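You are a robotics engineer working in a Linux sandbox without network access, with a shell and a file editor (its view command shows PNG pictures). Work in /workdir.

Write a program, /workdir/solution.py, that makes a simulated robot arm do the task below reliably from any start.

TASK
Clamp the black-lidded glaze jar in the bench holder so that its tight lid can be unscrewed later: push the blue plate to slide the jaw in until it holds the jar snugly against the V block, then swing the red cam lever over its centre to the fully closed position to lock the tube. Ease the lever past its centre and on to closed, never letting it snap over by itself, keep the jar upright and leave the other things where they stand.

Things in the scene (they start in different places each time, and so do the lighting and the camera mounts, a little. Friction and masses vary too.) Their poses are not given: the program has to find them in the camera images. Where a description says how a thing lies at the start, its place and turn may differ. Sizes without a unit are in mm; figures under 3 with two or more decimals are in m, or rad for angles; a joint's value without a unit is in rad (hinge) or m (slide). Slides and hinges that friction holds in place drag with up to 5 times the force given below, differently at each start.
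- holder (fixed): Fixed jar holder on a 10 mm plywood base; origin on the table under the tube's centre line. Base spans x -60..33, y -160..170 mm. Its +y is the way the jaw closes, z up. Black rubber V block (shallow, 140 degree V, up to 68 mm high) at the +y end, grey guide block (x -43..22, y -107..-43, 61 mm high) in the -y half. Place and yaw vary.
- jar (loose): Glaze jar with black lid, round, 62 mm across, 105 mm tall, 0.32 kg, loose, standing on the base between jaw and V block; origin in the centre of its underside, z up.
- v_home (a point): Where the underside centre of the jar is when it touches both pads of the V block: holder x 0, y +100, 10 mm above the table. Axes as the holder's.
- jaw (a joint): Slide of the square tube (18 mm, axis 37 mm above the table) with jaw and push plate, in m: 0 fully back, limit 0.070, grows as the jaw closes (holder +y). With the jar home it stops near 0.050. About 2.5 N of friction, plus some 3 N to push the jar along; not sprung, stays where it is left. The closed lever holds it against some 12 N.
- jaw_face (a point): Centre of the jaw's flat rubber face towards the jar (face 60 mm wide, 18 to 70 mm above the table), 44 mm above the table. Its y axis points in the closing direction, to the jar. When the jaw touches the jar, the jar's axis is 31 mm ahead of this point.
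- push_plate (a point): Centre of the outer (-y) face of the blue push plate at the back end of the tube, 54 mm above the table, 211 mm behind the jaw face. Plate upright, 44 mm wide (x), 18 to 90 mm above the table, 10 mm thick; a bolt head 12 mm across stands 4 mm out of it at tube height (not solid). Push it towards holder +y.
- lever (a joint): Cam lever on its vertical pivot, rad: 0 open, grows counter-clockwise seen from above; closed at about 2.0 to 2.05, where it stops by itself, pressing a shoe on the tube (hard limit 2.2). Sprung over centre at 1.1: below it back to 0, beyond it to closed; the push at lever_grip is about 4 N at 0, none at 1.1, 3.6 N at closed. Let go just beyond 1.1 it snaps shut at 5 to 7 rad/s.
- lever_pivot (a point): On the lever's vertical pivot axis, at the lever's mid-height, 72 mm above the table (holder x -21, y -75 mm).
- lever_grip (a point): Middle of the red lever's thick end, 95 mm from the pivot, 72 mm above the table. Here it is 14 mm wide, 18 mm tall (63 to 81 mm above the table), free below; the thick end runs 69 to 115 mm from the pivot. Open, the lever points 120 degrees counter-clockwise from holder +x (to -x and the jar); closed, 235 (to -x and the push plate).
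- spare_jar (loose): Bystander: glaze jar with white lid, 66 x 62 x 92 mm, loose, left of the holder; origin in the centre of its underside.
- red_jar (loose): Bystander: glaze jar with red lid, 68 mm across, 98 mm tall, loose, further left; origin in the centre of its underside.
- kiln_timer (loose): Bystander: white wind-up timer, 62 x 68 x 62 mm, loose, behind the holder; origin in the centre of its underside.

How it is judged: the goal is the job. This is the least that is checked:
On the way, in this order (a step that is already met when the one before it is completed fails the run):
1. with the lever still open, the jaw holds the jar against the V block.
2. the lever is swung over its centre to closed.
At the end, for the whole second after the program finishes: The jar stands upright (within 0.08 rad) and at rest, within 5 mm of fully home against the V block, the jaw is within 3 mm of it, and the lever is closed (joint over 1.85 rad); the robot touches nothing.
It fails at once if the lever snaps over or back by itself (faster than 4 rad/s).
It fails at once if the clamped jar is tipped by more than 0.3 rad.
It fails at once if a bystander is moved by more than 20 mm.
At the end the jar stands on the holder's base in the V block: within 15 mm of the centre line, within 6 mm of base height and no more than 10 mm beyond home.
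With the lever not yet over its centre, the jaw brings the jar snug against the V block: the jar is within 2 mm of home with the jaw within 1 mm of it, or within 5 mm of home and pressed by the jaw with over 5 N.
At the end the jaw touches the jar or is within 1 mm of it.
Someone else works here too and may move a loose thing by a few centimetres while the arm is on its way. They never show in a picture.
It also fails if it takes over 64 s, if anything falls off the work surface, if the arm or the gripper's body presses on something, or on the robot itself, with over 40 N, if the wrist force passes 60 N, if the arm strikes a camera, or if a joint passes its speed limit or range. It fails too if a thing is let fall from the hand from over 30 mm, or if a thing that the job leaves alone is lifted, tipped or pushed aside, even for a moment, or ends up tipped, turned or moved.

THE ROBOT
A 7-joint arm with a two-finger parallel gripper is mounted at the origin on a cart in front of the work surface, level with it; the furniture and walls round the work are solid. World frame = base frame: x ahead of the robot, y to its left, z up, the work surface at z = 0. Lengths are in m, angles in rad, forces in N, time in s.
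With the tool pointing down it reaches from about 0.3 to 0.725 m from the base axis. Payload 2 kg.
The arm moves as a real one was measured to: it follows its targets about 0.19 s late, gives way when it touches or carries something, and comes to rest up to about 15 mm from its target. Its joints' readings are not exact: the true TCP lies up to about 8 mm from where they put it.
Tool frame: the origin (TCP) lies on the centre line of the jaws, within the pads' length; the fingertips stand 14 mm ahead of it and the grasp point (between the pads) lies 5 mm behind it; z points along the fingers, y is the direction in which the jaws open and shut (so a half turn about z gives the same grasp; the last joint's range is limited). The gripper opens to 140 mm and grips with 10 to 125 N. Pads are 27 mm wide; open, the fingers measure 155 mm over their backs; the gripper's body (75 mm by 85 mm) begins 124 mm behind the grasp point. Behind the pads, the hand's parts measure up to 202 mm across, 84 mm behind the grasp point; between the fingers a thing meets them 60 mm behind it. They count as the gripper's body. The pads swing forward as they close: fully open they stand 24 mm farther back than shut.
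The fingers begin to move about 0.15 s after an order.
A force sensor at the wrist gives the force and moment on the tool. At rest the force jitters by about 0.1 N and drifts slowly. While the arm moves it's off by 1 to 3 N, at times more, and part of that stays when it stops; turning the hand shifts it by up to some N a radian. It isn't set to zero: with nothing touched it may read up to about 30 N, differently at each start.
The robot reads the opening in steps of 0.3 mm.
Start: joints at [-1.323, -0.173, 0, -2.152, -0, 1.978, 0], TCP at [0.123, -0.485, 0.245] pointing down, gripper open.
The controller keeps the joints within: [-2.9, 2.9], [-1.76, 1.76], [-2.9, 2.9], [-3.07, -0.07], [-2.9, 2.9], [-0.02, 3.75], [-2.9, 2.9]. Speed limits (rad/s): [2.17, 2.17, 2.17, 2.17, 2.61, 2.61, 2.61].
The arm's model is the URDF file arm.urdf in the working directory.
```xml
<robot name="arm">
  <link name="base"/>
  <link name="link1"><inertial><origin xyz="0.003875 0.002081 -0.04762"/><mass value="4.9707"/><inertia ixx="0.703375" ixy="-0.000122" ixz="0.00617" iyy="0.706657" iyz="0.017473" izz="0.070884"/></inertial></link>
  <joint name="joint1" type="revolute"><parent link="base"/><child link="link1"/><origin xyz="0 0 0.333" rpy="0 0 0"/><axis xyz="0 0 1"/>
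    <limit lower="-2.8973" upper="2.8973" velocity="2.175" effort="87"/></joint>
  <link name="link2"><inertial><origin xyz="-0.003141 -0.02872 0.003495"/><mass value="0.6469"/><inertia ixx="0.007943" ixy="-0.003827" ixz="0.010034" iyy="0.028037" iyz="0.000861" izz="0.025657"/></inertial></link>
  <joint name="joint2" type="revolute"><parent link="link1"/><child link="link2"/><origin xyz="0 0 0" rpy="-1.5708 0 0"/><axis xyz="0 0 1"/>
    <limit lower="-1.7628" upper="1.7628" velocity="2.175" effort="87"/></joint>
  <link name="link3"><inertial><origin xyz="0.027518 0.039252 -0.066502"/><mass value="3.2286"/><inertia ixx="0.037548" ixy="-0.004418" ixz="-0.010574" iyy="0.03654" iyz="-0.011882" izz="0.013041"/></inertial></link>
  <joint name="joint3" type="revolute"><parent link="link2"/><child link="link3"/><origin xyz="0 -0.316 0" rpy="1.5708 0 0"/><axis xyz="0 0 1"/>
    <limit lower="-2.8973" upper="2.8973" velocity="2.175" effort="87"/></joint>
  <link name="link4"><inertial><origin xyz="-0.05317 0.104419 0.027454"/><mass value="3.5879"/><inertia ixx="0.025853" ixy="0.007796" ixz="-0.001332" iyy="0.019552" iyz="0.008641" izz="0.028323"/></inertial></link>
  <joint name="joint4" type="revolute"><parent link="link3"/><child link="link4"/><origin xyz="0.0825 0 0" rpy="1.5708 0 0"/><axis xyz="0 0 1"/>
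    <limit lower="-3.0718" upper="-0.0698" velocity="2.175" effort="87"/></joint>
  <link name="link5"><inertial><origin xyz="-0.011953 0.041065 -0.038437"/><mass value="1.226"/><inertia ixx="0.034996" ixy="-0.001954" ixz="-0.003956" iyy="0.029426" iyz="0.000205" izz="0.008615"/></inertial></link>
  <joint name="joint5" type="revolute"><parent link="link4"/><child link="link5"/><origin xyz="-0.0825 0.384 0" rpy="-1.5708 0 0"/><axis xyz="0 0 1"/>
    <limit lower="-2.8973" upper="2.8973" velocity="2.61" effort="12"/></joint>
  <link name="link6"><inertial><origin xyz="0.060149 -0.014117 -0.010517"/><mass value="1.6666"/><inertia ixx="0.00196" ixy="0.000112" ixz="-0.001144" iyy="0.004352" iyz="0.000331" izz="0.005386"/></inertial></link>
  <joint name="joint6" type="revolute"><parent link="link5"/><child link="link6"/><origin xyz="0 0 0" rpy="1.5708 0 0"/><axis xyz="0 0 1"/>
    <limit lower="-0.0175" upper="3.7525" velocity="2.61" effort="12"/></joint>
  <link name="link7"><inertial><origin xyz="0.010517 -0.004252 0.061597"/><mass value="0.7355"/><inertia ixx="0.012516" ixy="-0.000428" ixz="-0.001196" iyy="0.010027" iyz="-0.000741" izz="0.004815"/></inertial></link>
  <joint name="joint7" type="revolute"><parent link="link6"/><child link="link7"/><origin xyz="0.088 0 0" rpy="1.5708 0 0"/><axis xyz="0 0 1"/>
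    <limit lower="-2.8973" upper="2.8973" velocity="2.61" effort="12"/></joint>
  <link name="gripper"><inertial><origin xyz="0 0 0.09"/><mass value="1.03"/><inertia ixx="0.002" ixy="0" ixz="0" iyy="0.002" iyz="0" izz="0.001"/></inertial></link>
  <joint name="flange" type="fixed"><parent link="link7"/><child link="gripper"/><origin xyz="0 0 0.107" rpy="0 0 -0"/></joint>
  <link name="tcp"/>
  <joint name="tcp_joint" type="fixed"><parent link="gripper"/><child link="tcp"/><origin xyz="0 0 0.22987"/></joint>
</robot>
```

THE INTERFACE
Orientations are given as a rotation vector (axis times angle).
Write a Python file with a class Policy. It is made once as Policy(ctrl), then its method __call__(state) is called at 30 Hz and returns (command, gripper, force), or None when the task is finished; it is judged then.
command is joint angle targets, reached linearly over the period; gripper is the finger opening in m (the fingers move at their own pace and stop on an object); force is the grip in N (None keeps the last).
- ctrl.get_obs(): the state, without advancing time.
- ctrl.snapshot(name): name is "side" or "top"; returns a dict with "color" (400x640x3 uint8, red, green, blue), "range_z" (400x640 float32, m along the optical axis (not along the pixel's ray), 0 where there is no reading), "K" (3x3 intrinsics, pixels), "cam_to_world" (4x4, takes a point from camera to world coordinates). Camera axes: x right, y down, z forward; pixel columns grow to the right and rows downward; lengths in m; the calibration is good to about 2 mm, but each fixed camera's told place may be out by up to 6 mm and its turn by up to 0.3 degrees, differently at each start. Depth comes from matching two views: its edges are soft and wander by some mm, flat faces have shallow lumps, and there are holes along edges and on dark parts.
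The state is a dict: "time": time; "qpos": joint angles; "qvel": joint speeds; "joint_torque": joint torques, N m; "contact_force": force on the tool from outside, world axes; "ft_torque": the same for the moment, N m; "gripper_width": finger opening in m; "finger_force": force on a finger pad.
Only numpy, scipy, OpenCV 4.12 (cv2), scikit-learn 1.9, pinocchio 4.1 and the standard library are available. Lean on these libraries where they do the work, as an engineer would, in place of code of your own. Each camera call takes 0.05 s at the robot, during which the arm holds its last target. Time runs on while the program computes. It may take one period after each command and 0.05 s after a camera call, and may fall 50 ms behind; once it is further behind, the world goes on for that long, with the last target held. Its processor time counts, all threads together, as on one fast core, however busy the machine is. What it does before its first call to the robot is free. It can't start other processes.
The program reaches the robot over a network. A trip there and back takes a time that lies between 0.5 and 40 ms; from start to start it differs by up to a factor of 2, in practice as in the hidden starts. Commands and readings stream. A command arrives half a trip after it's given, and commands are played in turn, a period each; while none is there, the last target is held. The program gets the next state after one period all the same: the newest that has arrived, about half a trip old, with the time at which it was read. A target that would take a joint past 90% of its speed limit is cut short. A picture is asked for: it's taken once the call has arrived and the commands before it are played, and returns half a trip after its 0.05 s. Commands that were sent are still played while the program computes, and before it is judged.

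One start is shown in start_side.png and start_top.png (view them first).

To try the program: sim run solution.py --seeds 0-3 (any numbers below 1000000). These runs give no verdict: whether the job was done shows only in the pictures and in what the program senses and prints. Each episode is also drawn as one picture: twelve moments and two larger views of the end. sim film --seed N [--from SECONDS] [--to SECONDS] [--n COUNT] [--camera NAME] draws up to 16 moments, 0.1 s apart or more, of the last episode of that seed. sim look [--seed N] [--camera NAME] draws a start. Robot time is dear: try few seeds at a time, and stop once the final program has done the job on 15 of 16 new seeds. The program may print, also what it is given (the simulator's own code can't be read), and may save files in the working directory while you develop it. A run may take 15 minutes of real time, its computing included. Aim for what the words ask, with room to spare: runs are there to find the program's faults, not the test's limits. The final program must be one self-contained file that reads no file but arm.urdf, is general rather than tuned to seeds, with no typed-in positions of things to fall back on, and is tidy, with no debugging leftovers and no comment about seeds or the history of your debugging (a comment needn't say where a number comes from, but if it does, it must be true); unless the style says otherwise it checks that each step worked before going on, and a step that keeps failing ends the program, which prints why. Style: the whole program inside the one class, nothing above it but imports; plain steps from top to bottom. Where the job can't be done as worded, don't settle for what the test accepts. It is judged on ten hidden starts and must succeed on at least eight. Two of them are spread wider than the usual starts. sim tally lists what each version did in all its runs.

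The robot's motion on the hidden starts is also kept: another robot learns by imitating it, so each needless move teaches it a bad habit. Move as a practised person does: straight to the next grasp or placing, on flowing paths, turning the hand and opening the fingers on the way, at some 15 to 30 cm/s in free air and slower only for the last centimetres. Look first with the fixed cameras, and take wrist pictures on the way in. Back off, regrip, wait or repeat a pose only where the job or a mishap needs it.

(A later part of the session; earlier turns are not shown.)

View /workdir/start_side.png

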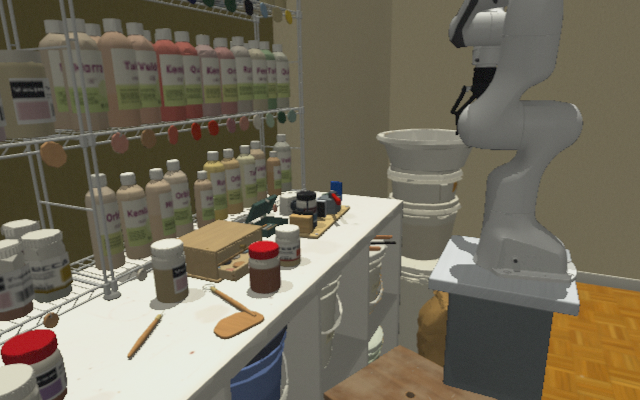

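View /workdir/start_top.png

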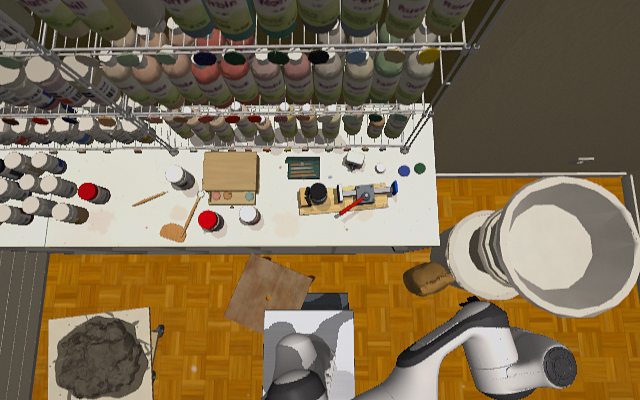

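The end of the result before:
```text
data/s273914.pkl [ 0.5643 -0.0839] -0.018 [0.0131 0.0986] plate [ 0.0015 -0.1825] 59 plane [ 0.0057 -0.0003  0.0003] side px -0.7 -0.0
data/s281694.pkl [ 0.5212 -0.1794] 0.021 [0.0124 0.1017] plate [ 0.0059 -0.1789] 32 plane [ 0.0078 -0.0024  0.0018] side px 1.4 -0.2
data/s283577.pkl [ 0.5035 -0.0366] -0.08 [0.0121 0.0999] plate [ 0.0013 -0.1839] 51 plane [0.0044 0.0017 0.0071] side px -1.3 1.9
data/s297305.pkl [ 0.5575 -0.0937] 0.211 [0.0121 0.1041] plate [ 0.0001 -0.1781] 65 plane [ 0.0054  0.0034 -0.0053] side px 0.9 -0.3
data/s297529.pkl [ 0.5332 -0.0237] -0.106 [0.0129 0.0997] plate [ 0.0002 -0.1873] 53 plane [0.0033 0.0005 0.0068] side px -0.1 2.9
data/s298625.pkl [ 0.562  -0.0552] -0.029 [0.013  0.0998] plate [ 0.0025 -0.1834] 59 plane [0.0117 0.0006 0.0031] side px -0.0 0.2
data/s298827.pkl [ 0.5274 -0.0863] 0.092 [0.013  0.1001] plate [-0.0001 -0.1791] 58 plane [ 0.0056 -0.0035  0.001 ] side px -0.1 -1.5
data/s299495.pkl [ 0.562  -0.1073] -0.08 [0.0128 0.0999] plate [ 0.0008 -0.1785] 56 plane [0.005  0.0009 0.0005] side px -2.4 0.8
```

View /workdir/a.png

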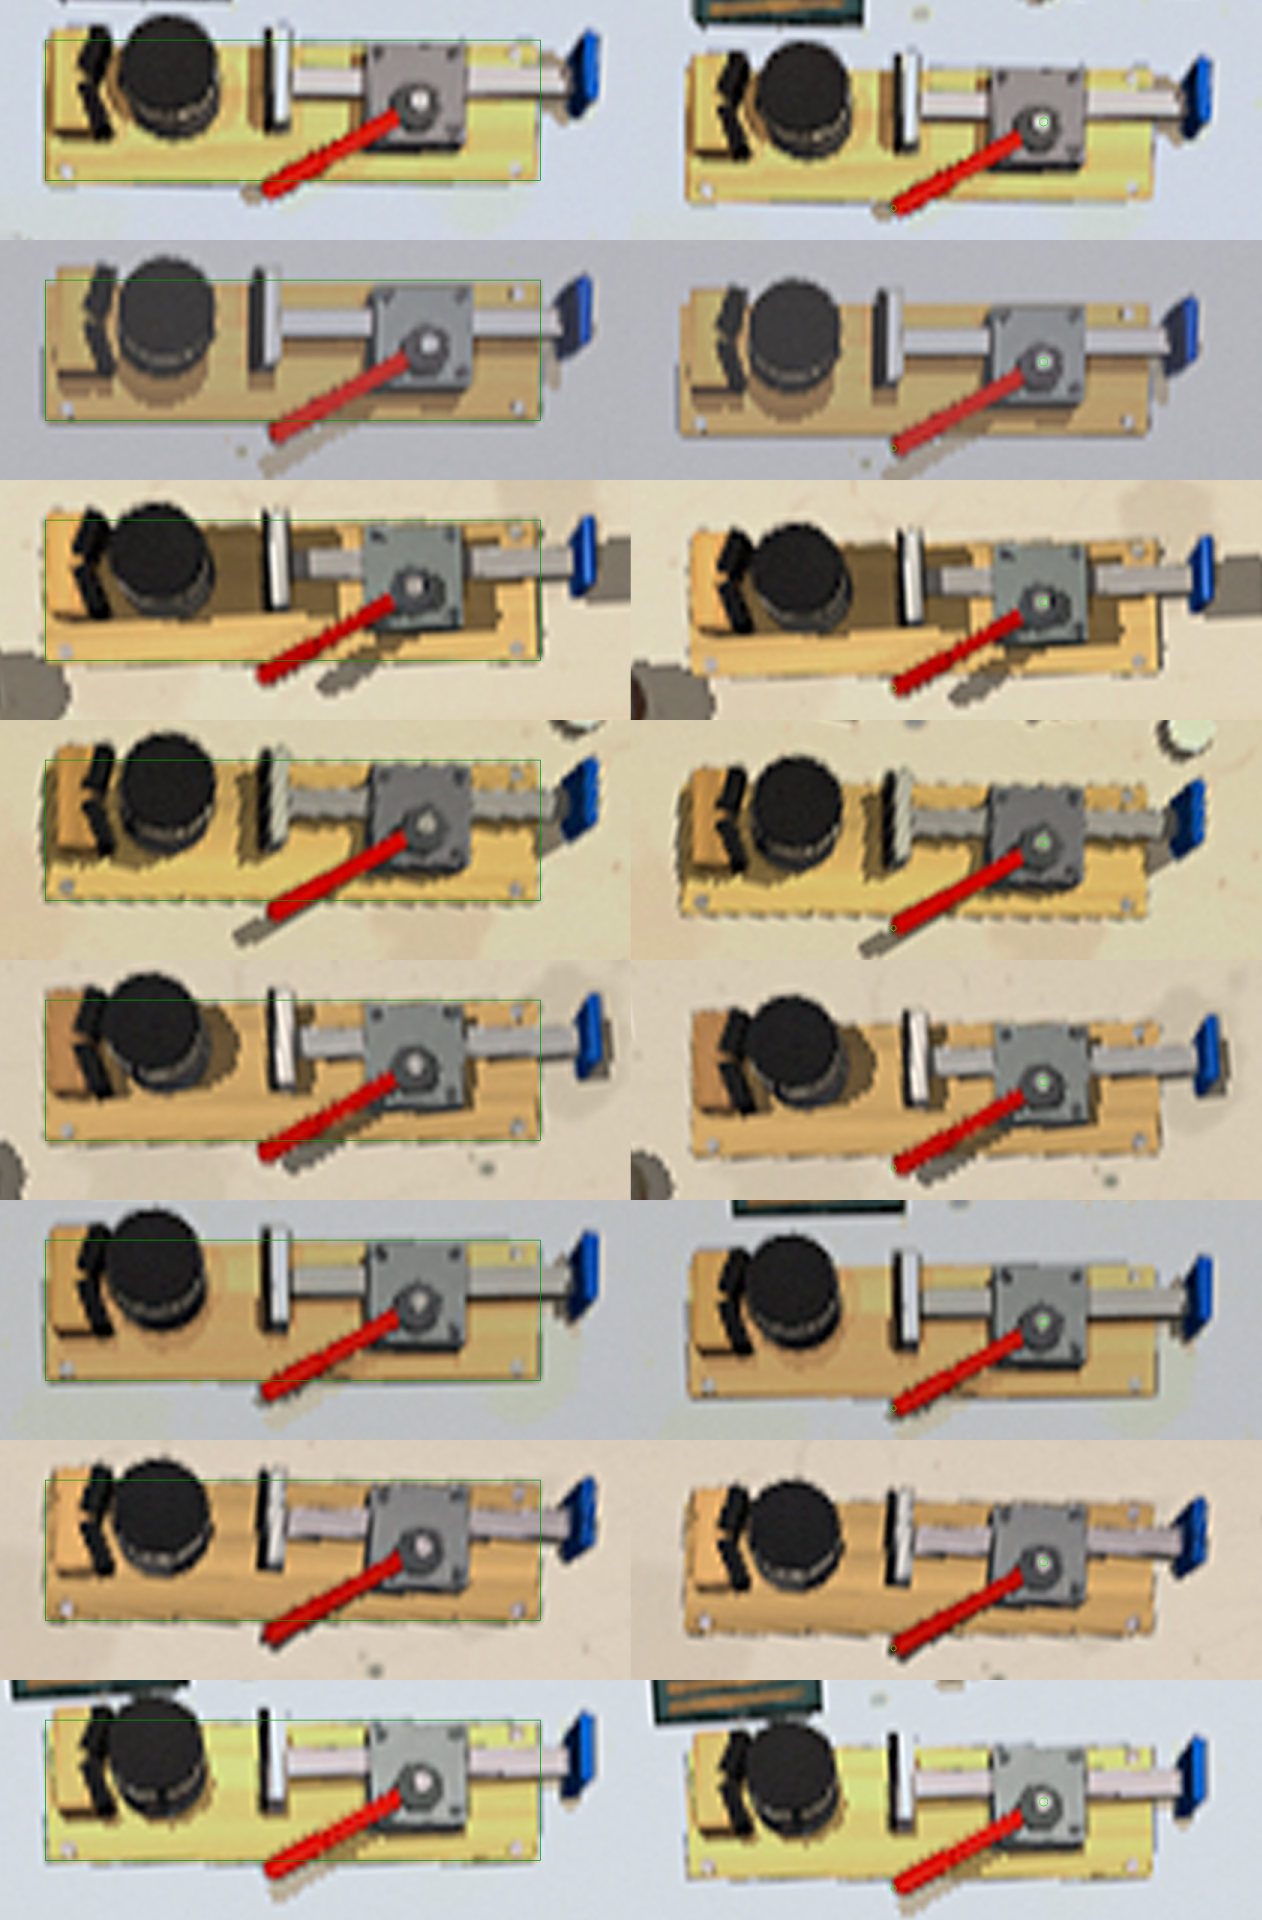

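```bash
cd /workdir; cat > solution.py <<'E'
import cv2
import numpy as np
import pinocchio as pin
from scipy.interpolate import BSpline


class Policy:
    DT = 1 / 30
    LAG = 6
    PIVOT = np.array([-0.021, -0.075, 0.072])
    LEVER_OPEN = np.radians(120)

    def __init__(self, ctrl):
        self.ctrl = ctrl
        self.model = pin.buildModelFromUrdf("arm.urdf")
        self.data = self.model.createData()
        self.tcp = self.model.getFrameId("tcp")
        self.steps = self.job()

    def __call__(self, state):
        self.state = state
        return next(self.steps, None)

    def job(self):
        self.q = self.state["qpos"].copy()
        self.find_holder(self.ctrl.snapshot("top"))
        self.goal = self.hand()
        self.trail = [self.goal] * 10
        self.trim = np.zeros(4)
        self.width, self.grip = 0.0, 40
        self.phase = 'approach'
        y = self.plate_y - 0.0135 - 0.025
        yield from self.move([[-0.08, y - 0.03, 0.22, 0], [0, y, 0.17, 0], [0, y, 0.065, 0]], 0.25)
        self.phase = 'wait'
        for _ in range(20):
            yield self.command(self.goal, 0.08)
        self.ctrl.snapshot("top"); self.ctrl.snapshot("side")
        zero = self.force()
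        self.phase = 'push'
        while (zero - self.force())[1] < 28 and self.goal[1] < -0.08:
            yield self.command(self.goal + [0, 0.04 * self.DT, 0, 0], np.array([.05, 0, .05, .05]))
        self.phase = 'hold'
        for _ in range(12):
            yield self.command(self.goal, 0)
        self.ctrl.snapshot("top"); self.ctrl.snapshot("side")
        h = self.hand()
        print('stop', h)
        self.phase = 'over'
        g = self.on_lever(0)
        yield from self.move([[0, h[1] - 0.02, 0.065, 0], [0, h[1] - 0.02, 0.10, 0], [-0.03, h[1], 0.15, 0.1]], 0.15)
        self.width = 0.06
        yield from self.move([g + [0, 0, 0.09, 0], g + [0, 0, 0.06, 0], g], 0.2)
        self.phase = 'wait2'
        for _ in range(15):
            yield self.command(self.goal, 0.08)
        self.phase = 'close'
        self.grip = 25
        for _ in range(35):
            self.width = max(0, self.width - 0.003)
            yield self.command(self.goal, 0)
        self.phase = 'swing'
        for t in np.linspace(0, 1, 100):
            yield self.command(self.on_lever(2.03 * t * t * (3 - 2 * t)), 0)
        self.phase = 'wait3'
        for _ in range(15):
            yield self.command(self.goal, 0)
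        self.phase = 'open'
        for _ in range(30):
            self.width += 0.0015
            yield self.command(self.goal, 0)
        self.phase = 'up'
        yield from self.move([self.goal + [0, 0, 0.04, 0], self.goal + [0, 0, 0.08, 0]], 0.15)
        for _ in range(10):
            yield self.command(self.goal, 0)
        self.ctrl.snapshot("top"); self.ctrl.snapshot("side")

    def on_lever(self, angle):
        a = self.LEVER_OPEN + angle
        return np.r_[self.PIVOT + [0.092 * np.cos(a), 0.092 * np.sin(a), -0.006], a - np.pi / 2]

    def hand(self):
        pin.framesForwardKinematics(self.model, self.data, self.state["qpos"])
        pose = self.holder.actInv(self.data.oMf[self.tcp])
        yaw = np.arctan2(pose.rotation[1, 0], pose.rotation[0, 0]) + np.pi / 2
        return np.r_[pose.translation, yaw]

    def force(self):
        return self.holder.rotation.T @ self.state["contact_force"]

    def command(self, goal, gain):
        self.goal = np.array(goal, float)
        self.trail.append(self.goal)
        self.trim += gain * (self.trail[-self.LAG - 2] - self.hand())
        aim = self.goal + self.trim
        pose = self.holder * pin.SE3(pin.rpy.rpyToMatrix(np.pi, 0, aim[3] - np.pi / 2), aim[:3])
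        for _ in range(3):
            pin.framesForwardKinematics(self.model, self.data, self.q)
            error = pin.log6(self.data.oMf[self.tcp].actInv(pose)).vector
            jac = pin.computeFrameJacobian(self.model, self.data, self.q, self.tcp)
            jac[:, 2] = 0
            self.q = self.q + np.linalg.lstsq(jac, error, rcond=1e-3)[0]
        return self.q, self.width, self.grip

    def move(self, points, speed):
        points = np.vstack([self.goal, points])
        knots = np.r_[0, 0, np.linspace(0, 1, len(points) - 1), 1, 1]
        curve = BSpline(knots, points, 2)
        u = np.linspace(0, 1, 200)
        length = np.r_[0, np.cumsum(np.linalg.norm(np.diff(curve(u)[:, :3], axis=0), axis=1))]
        for t in np.linspace(0, 1, int((length[-1] / speed + 0.4) / self.DT))[1:]:
            yield self.command(curve(np.interp(length[-1] * t * t * (3 - 2 * t), length, u)), 0)

    @staticmethod
    def on_plane(shot, pixels, z):
        cam = shot["cam_to_world"]
        rays = np.c_[pixels, np.ones(len(pixels))] @ np.linalg.inv(shot["K"]).T @ cam[:3, :3].T
        return cam[:3, 3] + rays * (z - cam[2, 3]) / rays[:, 2:]

    @staticmethod
    def blobs(mask, least):
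        count, labels, stats, _ = cv2.connectedComponentsWithStats(mask.astype(np.uint8))
        return [np.argwhere(labels == i)[:, ::-1] for i in range(1, count) if least <= stats[i, 4] < 400]

    def find_holder(self, shot):
        r, g, b = np.moveaxis(shot["color"].astype(np.float32), 2, 0)
        red = (r > 1.9 * g) & (r > 1.9 * b) & (r > 60) & (g - b < 0.2 * r)
        blue = (b > 1.5 * r) & (b > 1.2 * g) & (b - r > 25)
        plates = [self.on_plane(shot, blob, 0.054).mean(0) for blob in self.blobs(blue, 12)]
        for blob in self.blobs(red, 40):
            points = self.on_plane(shot, blob, 0.072)
            spread, axes = np.linalg.eigh(np.cov(points[:, :2].T))
            width, length = np.sqrt(12 * spread)
            if not (0.08 < length < 0.13 and width < 0.026):
                continue
            for along in (axes[:, 1], -axes[:, 1]):
                turn = pin.rpy.rpyToMatrix(0, 0, np.arctan2(along[1], along[0]) - self.LEVER_OPEN)
                holder = pin.SE3(turn, points.mean(0) - 0.066 * np.r_[along, 0] - turn @ self.PIVOT)
                for plate in plates:
                    x, y, _ = holder.actInv(plate)
                    if abs(x) < 0.02 and -0.205 < y < -0.125:
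                        self.holder, self.plate_y = holder, y - 0.005
E
cat > wrap.txt <<'E'

import pickle as _pk
_Base = Policy
class _C:
    def __init__(s, c): s.c = c; s.shots = []
    def get_obs(s): return s.c.get_obs()
    def snapshot(s, n):
        r = s.c.snapshot(n); s.shots.append((n, s.c.get_obs()['time'], r)); return r
class Policy(_Base):
    def __init__(s, c):
        s._c = _C(c); s._log = []; super().__init__(s._c)
    def __call__(s, st):
        r = super().__call__(st)
        if r is not None:
            g = s.steps.gi_yieldfrom; nm = []
            while g is not None: nm.append(g.__name__); g = g.gi_yieldfrom
            s._log.append(dict(st=st, ph=getattr(s, 'phase', '/'.join(nm)), goal=s.goal.copy(), trim=s.trim.copy(), hand=s.hand(), f=s.force(), q=s.q.copy(), w=s.width))
        else:
            k = int(abs(s._c.shots[0][2]['cam_to_world'][0, 3]) * 1e6); print('log', k)
            _pk.dump(dict(log=s._log, shots=s._c.shots, H=s.holder.homogeneous if hasattr(s,'holder') else None), open(f'data/r{k}.pkl', 'wb'))
        return r
E
cat > show.py <<'E'
import pickle,sys,numpy as np
np.set_printoptions(precision=1,suppress=True,linewidth=200,floatmode='fixed',sign=' ')
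d=pickle.load(open(f'data/r{sys.argv[1]}.pkl','rb'));L=d['log'];f0=L[0]['f'];t0=L[0]['st']['ft_torque']
a,b=(float(sys.argv[3]),float(sys.argv[4])) if len(sys.argv)>3 else (0,99)
for l in L[::int(sys.argv[2])]:
  if a<=l['st']['time']<=b: print(f"{l['st']['time']:.2f} {l['ph'][:14]:8s} h",l['hand']*1e3,'cmd-h',(l['goal']+l['trim']-l['hand'])*1e3,'F',l['f']-f0,f"Tz {l['st']['ft_torque'][2]-t0[2]:.2f} w {l['st']['gripper_width']*1e3:.1f} ff {l['st']['finger_force']:.0f}")
E
cat solution.py wrap.txt > dev.py; sim run dev.py --seeds 0-1; python show.py 297529 4; ls pics
```

```text
seed 0: ran (20.18 s)
  peaks (forces smoothed over 0.04 s; joint_speed as a share of its limit): {'wrist_N': 31.68, 'joint_speed': 0.44}
  printed:
    stop [ 0.00618642 -0.15674888  0.06595228 -0.0087902 ]
    log 297529
seed 1: ran (20.17 s)
  peaks (forces smoothed over 0.04 s; joint_speed as a share of its limit): {'wrist_N': 51.14, 'joint_speed': 0.44}
  printed:
    stop [ 0.00818007 -0.16788126  0.06486282 -0.00928204]
    log 297305
seed 0 drawn, picture: /workdir/pics/film_10_0.png
seed 1 drawn, picture: /workdir/pics/film_10_1.png
2 run
0.00 approach h [-359.8 -501.3  244.7  353.3] cmd-h [ 0.2  0.2 -0.0 -0.3] F [ 0.0  0.0  0.0] Tz 0.00 w 139.9 ff 0
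0.20 approach h [-359.8 -501.3  244.7  353.3] cmd-h [ 5.1  4.4 -0.4 -6.4] F [-0.1 -0.0 -0.1] Tz -0.01 w 139.9 ff 0
0.33 approach h [-359.8 -501.0  244.4  353.7] cmd-h [ 15.8  13.3  -1.1 -20.5] F [-0.5 -0.3 -0.2] Tz -0.01 w 121.8 ff 0
0.47 approach h [-356.4 -498.2  242.8  352.1] cmd-h [ 28.5  24.3  -1.0 -39.0] F [-1.2 -0.5 -0.4] Tz -0.01 w 88.4 ff 0
0.60 approach h [-345.1 -490.5  239.9  340.8] cmd-h [ 37.8  34.1  -0.1 -53.4] F [-1.5 -0.9 -0.3] Tz 0.00 w 55.0 ff 0
0.73 approach h [-326.8 -476.7  237.4  323.0] cmd-h [ 44.0  41.2   0.0 -65.9] F [-1.3 -1.2 -0.3] Tz -0.01 w 21.9 ff 0
0.87 approach h [-304.2 -457.8  235.7  299.4] cmd-h [ 49.0  45.6  -1.1 -76.2] F [-0.7 -1.1 -0.8] Tz 0.00 w 0.0 ff 0
1.00 approach h [-278.6 -435.5  234.1  270.8] cmd-h [ 53.6  48.6  -2.9 -84.0] F [-0.2  0.0 -0.8] Tz -0.01 w 0.0 ff 0
1.13 approach h [-250.4 -411.0  231.8  238.3] cmd-h [ 57.3  50.6  -4.5 -89.3] F [ 0.3  0.7 -0.4] Tz -0.01 w 0.0 ff 0
1.27 approach h [-220.3 -384.7  228.7  203.0] cmd-h [ 60.3  51.3  -5.8 -92.2] F [-0.5 -0.2 -0.3] Tz 0.01 w 0.0 ff 0
1.40 approach h [-189.7 -356.3  226.1  166.2] cmd-h [ 63.3  49.8  -8.3 -92.6] F [-0.3  1.8 -0.7] Tz 0.01 w 0.0 ff 0
1.53 approach h [-159.1 -327.1  223.0  129.0] cmd-h [ 66.1  46.5 -11.4 -90.1] F [-0.9  0.8 -0.2] Tz 0.00 w 0.0 ff 0
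1.67 approach h [-129.6 -298.0  216.8   92.7] cmd-h [ 69.4  40.8 -13.4 -82.8] F [ 0.6 -0.2  0.1] Tz 0.01 w 0.0 ff 0
1.80 approach h [ -99.3 -271.5  210.3   59.0] cmd-h [ 69.6  29.5 -23.8 -59.0] F [-1.0  0.9 -0.4] Tz 0.01 w 0.0 ff 0
1.93 approach h [ -68.3 -249.0  202.3   33.7] cmd-h [ 56.1  13.6 -45.6 -33.7] F [ 1.4  1.1  1.2] Tz 0.02 w 0.0 ff 0
2.07 approach h [ -40.2 -234.4  185.7   24.2] cmd-h [ 35.6   1.8 -58.9 -24.2] F [ 1.2  0.3  0.8] Tz 0.01 w 0.0 ff 0
2.20 approach h [ -22.6 -228.3  156.5   20.0] cmd-h [ 21.2  -3.1 -55.2 -20.0] F [-0.3  0.2  0.4] Tz 0.01 w 0.0 ff 0
2.33 approach h [ -14.5 -227.6  123.8   16.9] cmd-h [ 14.3  -3.3 -42.0 -16.9] F [ 0.6  1.7 -0.7] Tz -0.00 w 0.0 ff 0
2.47 approach h [ -10.1 -228.8   96.8   14.8] cmd-h [ 10.1  -2.0 -27.5 -14.8] F [ 0.2  0.3 -0.8] Tz -0.00 w 0.0 ff 0
2.60 approach h [  -7.4 -229.7   77.8   13.9] cmd-h [  7.4  -1.1 -12.8 -13.9] F [-0.0 -0.6 -1.1] Tz 0.01 w 0.0 ff 0
2.73 wait     h [  -6.0 -230.2   66.6   13.5] cmd-h [  8.0  -0.9  -1.4 -17.9] F [ 0.5  0.4 -1.7] Tz 0.01 w 0.0 ff 0
2.87 wait     h [  -5.4 -230.3   62.7   11.9] cmd-h [  9.2  -0.9   3.1 -20.3] F [-0.0 -0.3 -0.4] Tz 0.00 w 0.0 ff 0
3.00 wait     h [  -4.7 -230.2   62.7    8.5] cmd-h [ 10.2  -1.2   3.8 -20.0] F [ 0.0 -0.2  0.1] Tz 0.02 w 0.0 ff 0
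3.13 wait     h [  -4.0 -229.9   63.1    5.0] cmd-h [ 10.8  -1.7   4.0 -18.6] F [ 0.1  0.1 -0.5] Tz 0.02 w 0.0 ff 0
3.27 wait     h [  -2.5 -230.0   64.2    2.2] cmd-h [ 10.3  -2.0   3.4 -16.7] F [ 0.2  0.1  0.2] Tz 0.01 w 0.0 ff 0
3.57 push     h [   0.2 -230.7   66.2   -0.8] cmd-h [  7.7   4.0   1.2 -13.8] F [-0.3  0.1 -0.0] Tz -0.00 w 0.0 ff 0
3.70 push     h [   0.5 -229.9   66.2   -1.4] cmd-h [  7.3   8.5   0.9 -12.9] F [-0.3 -0.2 -0.1] Tz 0.01 w 0.0 ff 0
3.83 push     h [   1.9 -226.2   66.2   -1.4] cmd-h [  5.7  10.2   0.7 -12.7] F [ 0.3 -0.3  0.2] Tz 0.02 w 0.0 ff 0
3.97 push     h [   3.8 -220.9   66.2   -0.6] cmd-h [  3.2  10.3   0.4 -13.3] F [-0.2  0.0 -0.4] Tz 0.00 w 0.0 ff 0
4.10 push     h [   5.5 -215.6   66.2    0.1] cmd-h [  0.5  10.3   0.3 -13.9] F [ 0.3 -0.2 -0.0] Tz 0.01 w 0.0 ff 0
4.23 push     h [   6.0 -210.5   65.3    0.3] cmd-h [ -1.2  10.5   1.0 -14.2] F [ 0.4 -0.5  0.2] Tz 0.01 w 0.0 ff 0
4.37 push     h [   5.9 -209.1   64.9   -1.2] cmd-h [ -2.3  14.4   1.4 -12.7] F [-0.7 -3.2  1.3] Tz 0.05 w 0.0 ff 2
4.50 push     h [   5.9 -208.9   64.9   -3.9] cmd-h [-3.4 19.6  1.4 -9.4] F [-0.3 -5.3  1.3] Tz 0.08 w 0.0 ff 3
4.63 push     h [   5.8 -208.7   65.0   -5.8] cmd-h [-4.5 24.8  1.3 -6.4] F [-0.2 -7.0  1.1] Tz 0.08 w 0.0 ff 4
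4.77 push     h [   5.8 -208.5   65.1   -6.0] cmd-h [-5.6 29.9  1.2 -5.0] F [-0.1 -9.4  0.6] Tz 0.08 w -0.0 ff 5
4.90 push     h [   5.8 -208.2   65.2   -5.6] cmd-h [-6.8 34.9  1.1 -4.2] F [  0.9 -10.8   0.5] Tz 0.10 w -0.0 ff 5
5.03 push     h [   5.8 -205.6   65.2   -5.7] cmd-h [-8.0 37.6  1.0 -3.0] F [  1.2 -11.0   0.4] Tz 0.05 w -0.0 ff 5
5.17 push     h [   5.8 -200.6   65.2   -4.9] cmd-h [-9.2 37.9  0.9 -2.8] F [  0.9 -11.8   0.0] Tz 0.07 w -0.0 ff 5
5.30 push     h [   5.8 -194.8   65.2   -3.8] cmd-h [-10.3  37.5   0.9  -3.0] F [  2.3 -10.7  -0.2] Tz 0.06 w -0.0 ff 5
5.43 push     h [   5.8 -189.1   65.2   -2.9] cmd-h [-11.4  37.2   0.9  -3.3] F [  2.3 -10.8  -0.1] Tz 0.04 w -0.0 ff 5
5.57 push     h [   5.8 -183.7   65.2   -2.4] cmd-h [-12.6  37.1   0.8  -3.3] F [  2.5 -11.0   0.3] Tz 0.01 w -0.0 ff 5
5.70 push     h [   5.7 -178.4   65.2   -2.0] cmd-h [-13.7  37.1   0.8  -3.2] F [  3.2 -10.9  -0.1] Tz -0.01 w -0.0 ff 5
5.83 push     h [   5.7 -173.1   65.2   -1.8] cmd-h [-14.9  37.1   0.7  -3.1] F [  3.8 -10.8  -0.6] Tz 0.01 w -0.0 ff 5
5.97 push     h [   5.7 -167.8   65.2   -1.6] cmd-h [-16.0  37.1   0.7  -2.9] F [  4.5 -11.7   0.1] Tz -0.01 w -0.0 ff 6
6.10 push     h [   5.7 -162.8   65.2   -1.8] cmd-h [-17.1  37.5   0.6  -2.4] F [  4.6 -10.4  -0.6] Tz -0.02 w -0.0 ff 6
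6.23 push     h [   5.7 -157.8   65.2   -1.9] cmd-h [-18.2  37.9   0.6  -1.9] F [  4.6 -11.6  -0.8] Tz -0.02 w -0.0 ff 6
6.37 push     h [   5.7 -157.1   65.3   -3.0] cmd-h [-19.4  42.5   0.5  -0.3] F [  5.2 -14.4  -1.0] Tz -0.04 w -0.0 ff 7
6.50 push     h [   5.8 -157.1   65.4   -4.8] cmd-h [-20.6  47.7   0.3   2.3] F [  5.5 -16.5  -1.6] Tz -0.05 w -0.0 ff 8
6.63 push     h [   5.8 -157.0   65.4   -5.8] cmd-h [-21.9  53.0   0.2   4.4] F [  5.8 -18.5  -1.8] Tz -0.07 w -0.0 ff 9
6.77 push     h [   5.9 -157.0   65.5   -6.5] cmd-h [-23.1  58.3  -0.0   6.3] F [  6.2 -20.7  -2.4] Tz -0.08 w -0.0 ff 10
6.90 push     h [   6.0 -156.9   65.6   -7.0] cmd-h [-24.3  63.6  -0.2   8.1] F [  6.4 -22.7  -2.2] Tz -0.11 w -0.0 ff 11
7.03 push     h [   6.0 -156.8   65.7   -7.3] cmd-h [-25.6  68.9  -0.4   9.9] F [  7.0 -25.1  -2.9] Tz -0.12 w -0.0 ff 12
7.17 push     h [   6.1 -156.8   65.8   -7.6] cmd-h [-26.8  74.1  -0.7  11.7] F [  7.2 -26.7  -2.7] Tz -0.14 w -0.0 ff 14
7.30 hold     h [   6.1 -156.7   65.8   -7.9] cmd-h [-27.5  76.7  -0.8  12.8] F [  7.7 -29.1  -3.5] Tz -0.18 w -0.0 ff 15
7.43 hold     h [   6.2 -156.7   65.9   -8.2] cmd-h [-27.5  76.7  -0.9  13.0] F [  8.0 -30.4  -3.7] Tz -0.19 w -0.0 ff 15
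7.57 hold     h [   6.2 -156.7   66.0   -8.6] cmd-h [-27.6  76.8  -0.9  13.5] F [  8.3 -30.3  -3.7] Tz -0.19 w -0.0 ff 15
7.87 over     h [   6.2 -156.7   66.0   -8.9] cmd-h [-27.6  75.8  -0.9  13.7] F [  8.3 -30.2  -3.7] Tz -0.20 w -0.0 ff 15
8.00 over     h [   6.2 -156.8   66.0   -8.9] cmd-h [-27.6  68.7  -0.9  13.8] F [  8.3 -29.8  -3.7] Tz -0.19 w -0.0 ff 15
8.13 over     h [   6.2 -156.9   66.0   -9.2] cmd-h [-27.5  55.9  -0.7  14.0] F [  8.9 -27.3  -4.0] Tz -0.15 w -0.0 ff 14
8.27 over     h [   6.1 -157.2   66.0   -9.7] cmd-h [-27.5  38.8  -0.1  14.6] F [  9.4 -21.7  -3.5] Tz -0.11 w -0.0 ff 11
8.40 over     h [   6.0 -157.7   66.0  -11.4] cmd-h [-27.4  18.7   1.5  16.3] F [  9.6 -13.9  -2.2] Tz -0.02 w -0.0 ff 7
8.53 over     h [   5.5 -158.1   65.9  -13.1] cmd-h [-26.9  -3.1   5.1  18.0] F [ 6.0 -5.1 -0.1] Tz 0.02 w -0.0 ff 3
8.67 over     h [  -4.9 -159.0   64.5   -8.6] cmd-h [-16.5 -18.9  19.5  13.6] F [-0.0  0.3 -1.3] Tz 0.03 w -0.0 ff 0
8.80 over     h [ -14.9 -169.3   65.3   -5.4] cmd-h [-12.5  -4.6  39.5  30.3] F [ 0.7  0.8 -1.4] Tz 0.03 w -0.0 ff 0
8.93 over     h [ -21.8 -182.4   74.9   -2.5] cmd-h [-13.9  14.0  47.2  54.9] F [-1.6 -1.6 -0.7] Tz -0.00 w -0.0 ff 0
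9.07 over     h [ -26.1 -183.2   93.7   15.5] cmd-h [-17.0  19.8  42.1  61.8] F [-0.7 -1.5  0.0] Tz 0.01 w -0.0 ff 0
9.20 over     h [ -29.5 -177.1  115.3   41.1] cmd-h [-19.1  17.4  30.1  54.6] F [ 0.7 -0.7 -0.0] Tz 0.02 w -0.0 ff 0
9.33 over     h [ -34.9 -171.4  132.4   64.5] cmd-h [-16.3  13.5  17.5  40.0] F [ 0.7  0.2  0.1] Tz 0.02 w -0.0 ff 0
9.47 over     h [ -41.1 -167.7  142.6   81.2] cmd-h [-11.0  12.6   7.5  31.0] F [ 0.2 -0.3  0.7] Tz 0.02 w -0.0 ff 0
9.60 over     h [ -45.1 -165.8  146.8   90.2] cmd-h [-9.6 22.2  3.8 52.0] F [ 0.4 -0.5  1.0] Tz 0.02 w 2.2 ff 0
9.73 over     h [ -47.6 -161.9  146.4  104.8] cmd-h [-11.3  36.9   4.6  86.4] F [ 0.1 -0.8 -0.0] Tz 0.02 w 35.0 ff 0
9.87 over     h [ -50.0 -150.3  144.9  136.5] cmd-h [-14.5  49.5   6.7 118.1] F [-0.3 -1.0 -0.4] Tz 0.01 w 59.8 ff 0
10.00 over     h [ -52.9 -130.3  144.4  186.1] cmd-h [-18.0  57.3   7.4 141.6] F [-0.1  0.7 -0.9] Tz -0.00 w 60.1 ff 0
10.13 over     h [ -57.1 -104.0  144.9  249.9] cmd-h [-20.6  60.8   6.2 156.1] F [ 0.8  0.4 -2.0] Tz -0.00 w 60.1 ff 0
10.27 over     h [-63.2 -74.1 145.6 323.0] cmd-h [-21.4  61.0   2.9 161.7] F [-1.2 -0.5 -0.7] Tz -0.00 w 60.1 ff 0
10.40 over     h [-70.9 -43.1 145.6 400.5] cmd-h [-17.5  46.6 -14.1 127.9] F [-0.7  0.8  0.7] Tz -0.00 w 60.1 ff 0
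10.53 over     h [-80.4 -13.5 142.8 473.9] cmd-h [ -8.0  17.0 -37.3  54.6] F [ 0.3  1.3  1.9] Tz -0.01 w 60.1 ff 0
10.67 over     h [-86.7   2.3 129.6 510.1] cmd-h [ -1.7   1.3 -44.8  18.4] F [ 0.6  1.2  2.1] Tz -0.01 w 60.1 ff 0
10.80 over     h [-91.2   3.1 107.7 517.9] cmd-h [  2.9   0.5 -36.7  10.6] F [-1.3 -1.3  0.3] Tz -0.02 w 60.1 ff 0
10.93 over     h [-92.8   2.4  86.5 520.0] cmd-h [  4.4   1.2 -20.4   8.5] F [ 0.4 -0.6 -0.9] Tz 0.00 w 60.1 ff 0
11.07 wait2    h [-92.8   2.4  72.0 520.7] cmd-h [12.6  1.9 -7.3  8.8] F [ 0.4  0.3 -1.1] Tz -0.01 w 60.1 ff 0
11.20 wait2    h [-92.2   2.5  65.0 520.9] cmd-h [20.2  2.5 -0.6  9.5] F [-0.9  0.5 -1.0] Tz -0.02 w 60.1 ff 0
11.33 wait2    h [-88.9   2.8  63.4 521.5] cmd-h [ 24.4   2.8   1.8   9.6] F [-1.2 -0.1 -0.6] Tz -0.02 w 60.1 ff 0
11.47 close    h [-81.2   3.5  64.8 522.2] cmd-h [ 21.2   2.5   0.9   9.4] F [-0.4 -0.2 -1.1] Tz -0.02 w 60.1 ff 0
11.60 close    h [-72.6   4.2  66.1 522.8] cmd-h [12.5  1.8 -0.4  8.7] F [-0.3  0.1  0.3] Tz 0.00 w 60.1 ff 0
11.73 close    h [-67.5   4.6  65.8 523.1] cmd-h [ 7.4  1.4 -0.1  8.5] F [ 0.8 -0.2  0.0] Tz -0.02 w 52.2 ff 0
11.87 close    h [-66.2   4.7  64.7 523.1] cmd-h [ 6.2  1.3  0.9  8.4] F [-0.3 -0.1 -0.3] Tz 0.01 w 40.4 ff 0
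12.00 close    h [-66.2   4.7  64.3 523.2] cmd-h [ 6.1  1.3  1.4  8.4] F [ 0.2  0.1 -0.3] Tz -0.03 w 28.3 ff 0
12.13 close    h [-66.1   4.7  64.3 523.2] cmd-h [ 6.1  1.3  1.4  8.4] F [-1.6 -1.3  2.4] Tz 0.03 w 16.2 ff 3
12.27 close    h [-67.3   4.1  64.3 525.5] cmd-h [ 7.2  1.9  1.4  6.0] F [-4.0 -0.3  2.4] Tz 0.07 w 13.4 ff 24
12.40 close    h [-67.3   4.1  64.3 525.7] cmd-h [ 7.2  1.9  1.4  5.8] F [-4.0 -0.0  2.6] Tz 0.06 w 13.4 ff 24
12.53 close    h [-67.3   4.1  64.3 525.7] cmd-h [ 7.2  1.9  1.4  5.8] F [-3.8  0.1  2.7] Tz 0.07 w 13.4 ff 24
12.67 swing    h [-67.3   4.1  64.3 525.7] cmd-h [ 7.2  1.9  1.4  6.4] F [-3.9 -0.1  2.6] Tz 0.07 w 13.4 ff 24
12.80 swing    h [-67.3   4.1  64.3 525.7] cmd-h [  6.0   1.2   1.4  20.8] F [-3.8  0.1  2.8] Tz 0.07 w 13.4 ff 24
12.93 swing    h [-67.3   4.1  64.3 528.7] cmd-h [ 3.5 -0.3  1.4 50.1] F [-4.2 -0.3  3.0] Tz -0.08 w 13.4 ff 24
13.07 swing    h [-67.3   4.0  64.3 538.5] cmd-h [-0.1 -2.7  1.4 88.8] F [-4.1  0.8  4.2] Tz -0.47 w 13.4 ff 25
13.20 swing    h [-67.8   3.7  64.3 558.2] cmd-h [ -4.3  -6.0   1.4 132.3] F [-5.2  0.9  6.2] Tz -0.83 w 13.4 ff 30
13.33 swing    h [-70.9   1.7  64.3 598.0] cmd-h [ -6.4  -8.6   1.4 168.8] F [-5.8  1.2  6.1] Tz -0.86 w 13.4 ff 31
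13.47 swing    h [-75.7  -1.7  64.3 658.4] cmd-h [ -7.2 -11.1   1.4 196.1] F [-6.5  1.5  6.4] Tz -0.83 w 13.4 ff 31
13.60 swing    h [-81.5  -6.3  64.2 734.7] cmd-h [ -7.0 -13.4   1.4 217.4] F [-6.0  1.7  4.9] Tz -0.80 w 13.4 ff 30
13.73 swing    h [-87.8 -12.3  64.2 823.1] cmd-h [ -6.1 -15.6   1.5 234.8] F [-6.5  1.7  5.7] Tz -0.78 w 13.4 ff 29
13.87 swing    h [-94.1 -19.7  64.2 921.8] cmd-h [ -4.4 -17.5   1.5 248.4] F [-7.0  1.4  5.6] Tz -0.70 w 13.4 ff 28
14.00 swing    h [-100.0  -28.2   64.2 1029.4] cmd-h [ -2.2 -19.1   1.5 258.3] F [-6.4  1.7  5.9] Tz -0.68 w 13.4 ff 27
14.13 swing    h [-105.2  -37.9   64.1 1143.8] cmd-h [  0.4 -20.2   1.5 264.8] F [-6.4  1.1  4.9] Tz -0.60 w 13.4 ff 26
14.27 swing    h [-109.4  -48.6   64.1 1263.2] cmd-h [  3.4 -20.7   1.6 267.9] F [-6.0 -0.6  4.2] Tz -0.52 w 13.4 ff 24
14.40 swing    h [-112.3  -60.1   64.1 1386.1] cmd-h [  6.5 -20.5   1.6 267.9] F [-4.9 -1.2  3.9] Tz -0.45 w 13.4 ff 24
14.53 swing    h [-113.9  -71.9   64.1 1510.9] cmd-h [  9.6 -19.8   1.6 264.6] F [-4.1 -0.2  3.3] Tz -0.37 w 13.4 ff 24
14.67 swing    h [-113.9  -83.6   64.2 1635.3] cmd-h [ 12.4 -18.6   1.4 258.6] F [-1.9 -1.4 -1.3] Tz -0.34 w 13.4 ff 24
14.80 swing    h [-112.5  -95.0   64.2 1757.0] cmd-h [ 14.8 -17.0   1.5 250.7] F [-0.1 -2.1 -0.7] Tz -0.37 w 13.4 ff 24
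14.93 swing    h [-109.8 -105.7   64.2 1874.7] cmd-h [ 16.7 -15.0   1.5 240.6] F [ 0.4 -2.8 -2.7] Tz -0.37 w 13.4 ff 24
15.07 swing    h [-106.0 -115.7   64.3 1987.9] cmd-h [ 18.0 -12.6   1.4 227.1] F [-0.1 -2.7 -1.5] Tz -0.36 w 13.4 ff 24
15.20 swing    h [-101.4 -124.9   64.3 2095.9] cmd-h [ 18.6  -9.9   1.4 209.5] F [ 0.1 -3.7 -2.1] Tz -0.31 w 13.4 ff 24
15.33 swing    h [ -96.2 -132.9   64.3 2196.4] cmd-h [ 18.4  -7.2   1.4 188.2] F [-1.4 -3.4 -2.6] Tz -0.27 w 13.4 ff 24
15.47 swing    h [ -90.8 -139.7   64.3 2287.9] cmd-h [ 17.6  -4.5   1.4 163.4] F [-1.3 -4.0 -1.1] Tz -0.22 w 13.4 ff 24
15.60 swing    h [ -85.4 -145.3   64.3 2368.7] cmd-h [ 16.0  -1.9   1.3 134.9] F [-0.8 -4.6 -0.3] Tz -0.15 w 13.4 ff 25
15.73 swing    h [ -80.6 -149.7   64.4 2436.8] cmd-h [  13.9    0.5    1.3  103.2] F [-1.4 -3.8  1.1] Tz -0.11 w 13.4 ff 25
15.87 swing    h [ -77.2 -152.5   64.5 2487.5] cmd-h [ 11.9   2.4   1.2  71.6] F [-2.5 -3.6  0.9] Tz -0.30 w 13.4 ff 25
16.00 wait3    h [ -75.0 -154.2   64.5 2518.9] cmd-h [  9.9   4.0   1.1  42.6] F [-2.9 -3.7  1.6] Tz -0.40 w 13.4 ff 25
16.13 wait3    h [ -73.8 -155.0   64.5 2534.8] cmd-h [  8.7   4.8   1.2  26.7] F [-2.9 -3.6  0.8] Tz -0.37 w 13.4 ff 25
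16.27 wait3    h [ -73.4 -155.3   64.5 2540.3] cmd-h [  8.3   5.1   1.2  21.3] F [-3.0 -4.1  1.5] Tz -0.41 w 13.4 ff 25
16.40 wait3    h [ -73.3 -155.4   64.5 2541.5] cmd-h [  8.2   5.2   1.2  20.1] F [-3.4 -4.1  1.4] Tz -0.41 w 13.4 ff 25
16.53 open     h [ -73.3 -155.4   64.5 2541.7] cmd-h [  8.2   5.2   1.2  19.9] F [-3.3 -4.0  1.4] Tz -0.42 w 13.4 ff 25
16.67 open     h [ -73.3 -155.4   64.5 2541.7] cmd-h [  8.2   5.2   1.2  19.8] F [-3.1 -3.9  1.4] Tz -0.41 w 13.4 ff 25
16.80 open     h [ -73.3 -155.4   64.5 2541.7] cmd-h [  8.2   5.2   1.2  19.8] F [-3.1 -3.9  1.4] Tz -0.40 w 13.4 ff 25
16.93 open     h [ -73.3 -155.4   64.5 2541.7] cmd-h [  8.2   5.2   1.2  19.8] F [-3.0 -3.9  0.8] Tz -0.40 w 13.4 ff 16
17.07 open     h [ -72.7 -154.6   64.4 2545.0] cmd-h [  7.6   4.3   1.3  16.6] F [-1.0 -0.8  0.4] Tz -0.32 w 19.1 ff 0
17.20 open     h [ -71.3 -153.7   64.5 2547.4] cmd-h [  6.3   3.5   1.2  14.1] F [-0.4 -0.7 -0.2] Tz -0.33 w 25.1 ff 0
17.33 open     h [ -70.6 -153.6   64.6 2548.0] cmd-h [  5.5   3.4   1.1  13.5] F [-0.6 -0.7 -0.2] Tz -0.32 w 30.8 ff 0
17.47 up       h [ -70.4 -153.6   64.5 2548.0] cmd-h [  5.4   3.4   1.5  13.5] F [-0.5 -1.0 -0.1] Tz -0.31 w 36.9 ff 0
17.60 up       h [ -70.4 -153.6   64.5 2548.0] cmd-h [  5.4   3.4   8.4  13.5] F [-0.7 -1.0 -0.4] Tz -0.33 w 42.9 ff 0
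17.73 up       h [ -69.6 -153.9   65.1 2548.0] cmd-h [  4.5   3.6  21.3  13.5] F [-1.1 -0.4 -0.6] Tz -0.33 w 45.2 ff 0
17.87 up       h [ -67.7 -154.4   68.4 2547.9] cmd-h [  2.6   4.2  35.1  13.6] F [-0.5 -0.2 -0.9] Tz -0.31 w 45.2 ff 0
18.00 up       h [ -65.7 -155.1   78.1 2547.6] cmd-h [  0.6   4.9  42.8  13.9] F [-1.2  0.0 -1.0] Tz -0.32 w 45.2 ff 0
18.13 up       h [ -64.0 -155.8   94.5 2547.3] cmd-h [-1.1  5.5 41.1 14.3] F [-1.4 -0.8 -0.6] Tz -0.32 w 45.2 ff 0
18.27 up       h [ -63.2 -156.2  113.3 2547.0] cmd-h [-1.9  6.0 31.2 14.6] F [-0.4 -1.0 -0.3] Tz -0.32 w 45.2 ff 0
18.40 up       h [ -63.2 -156.4  129.3 2546.8] cmd-h [-1.9  6.2 16.3 14.7] F [-0.4 -0.3  0.8] Tz -0.32 w 45.2 ff 0
18.53 up       h [ -63.6 -156.3  138.8 2546.9] cmd-h [-1.5  6.1  6.9 14.6] F [-0.8 -0.6  1.4] Tz -0.32 w 45.2 ff 0
18.67 up       h [ -64.3 -156.1  140.8 2547.0] cmd-h [-0.8  5.9  4.8 14.5] F [-0.8 -0.6 -0.1] Tz -0.32 w 45.2 ff 0
film_10_0.png
film_10_1.png
```

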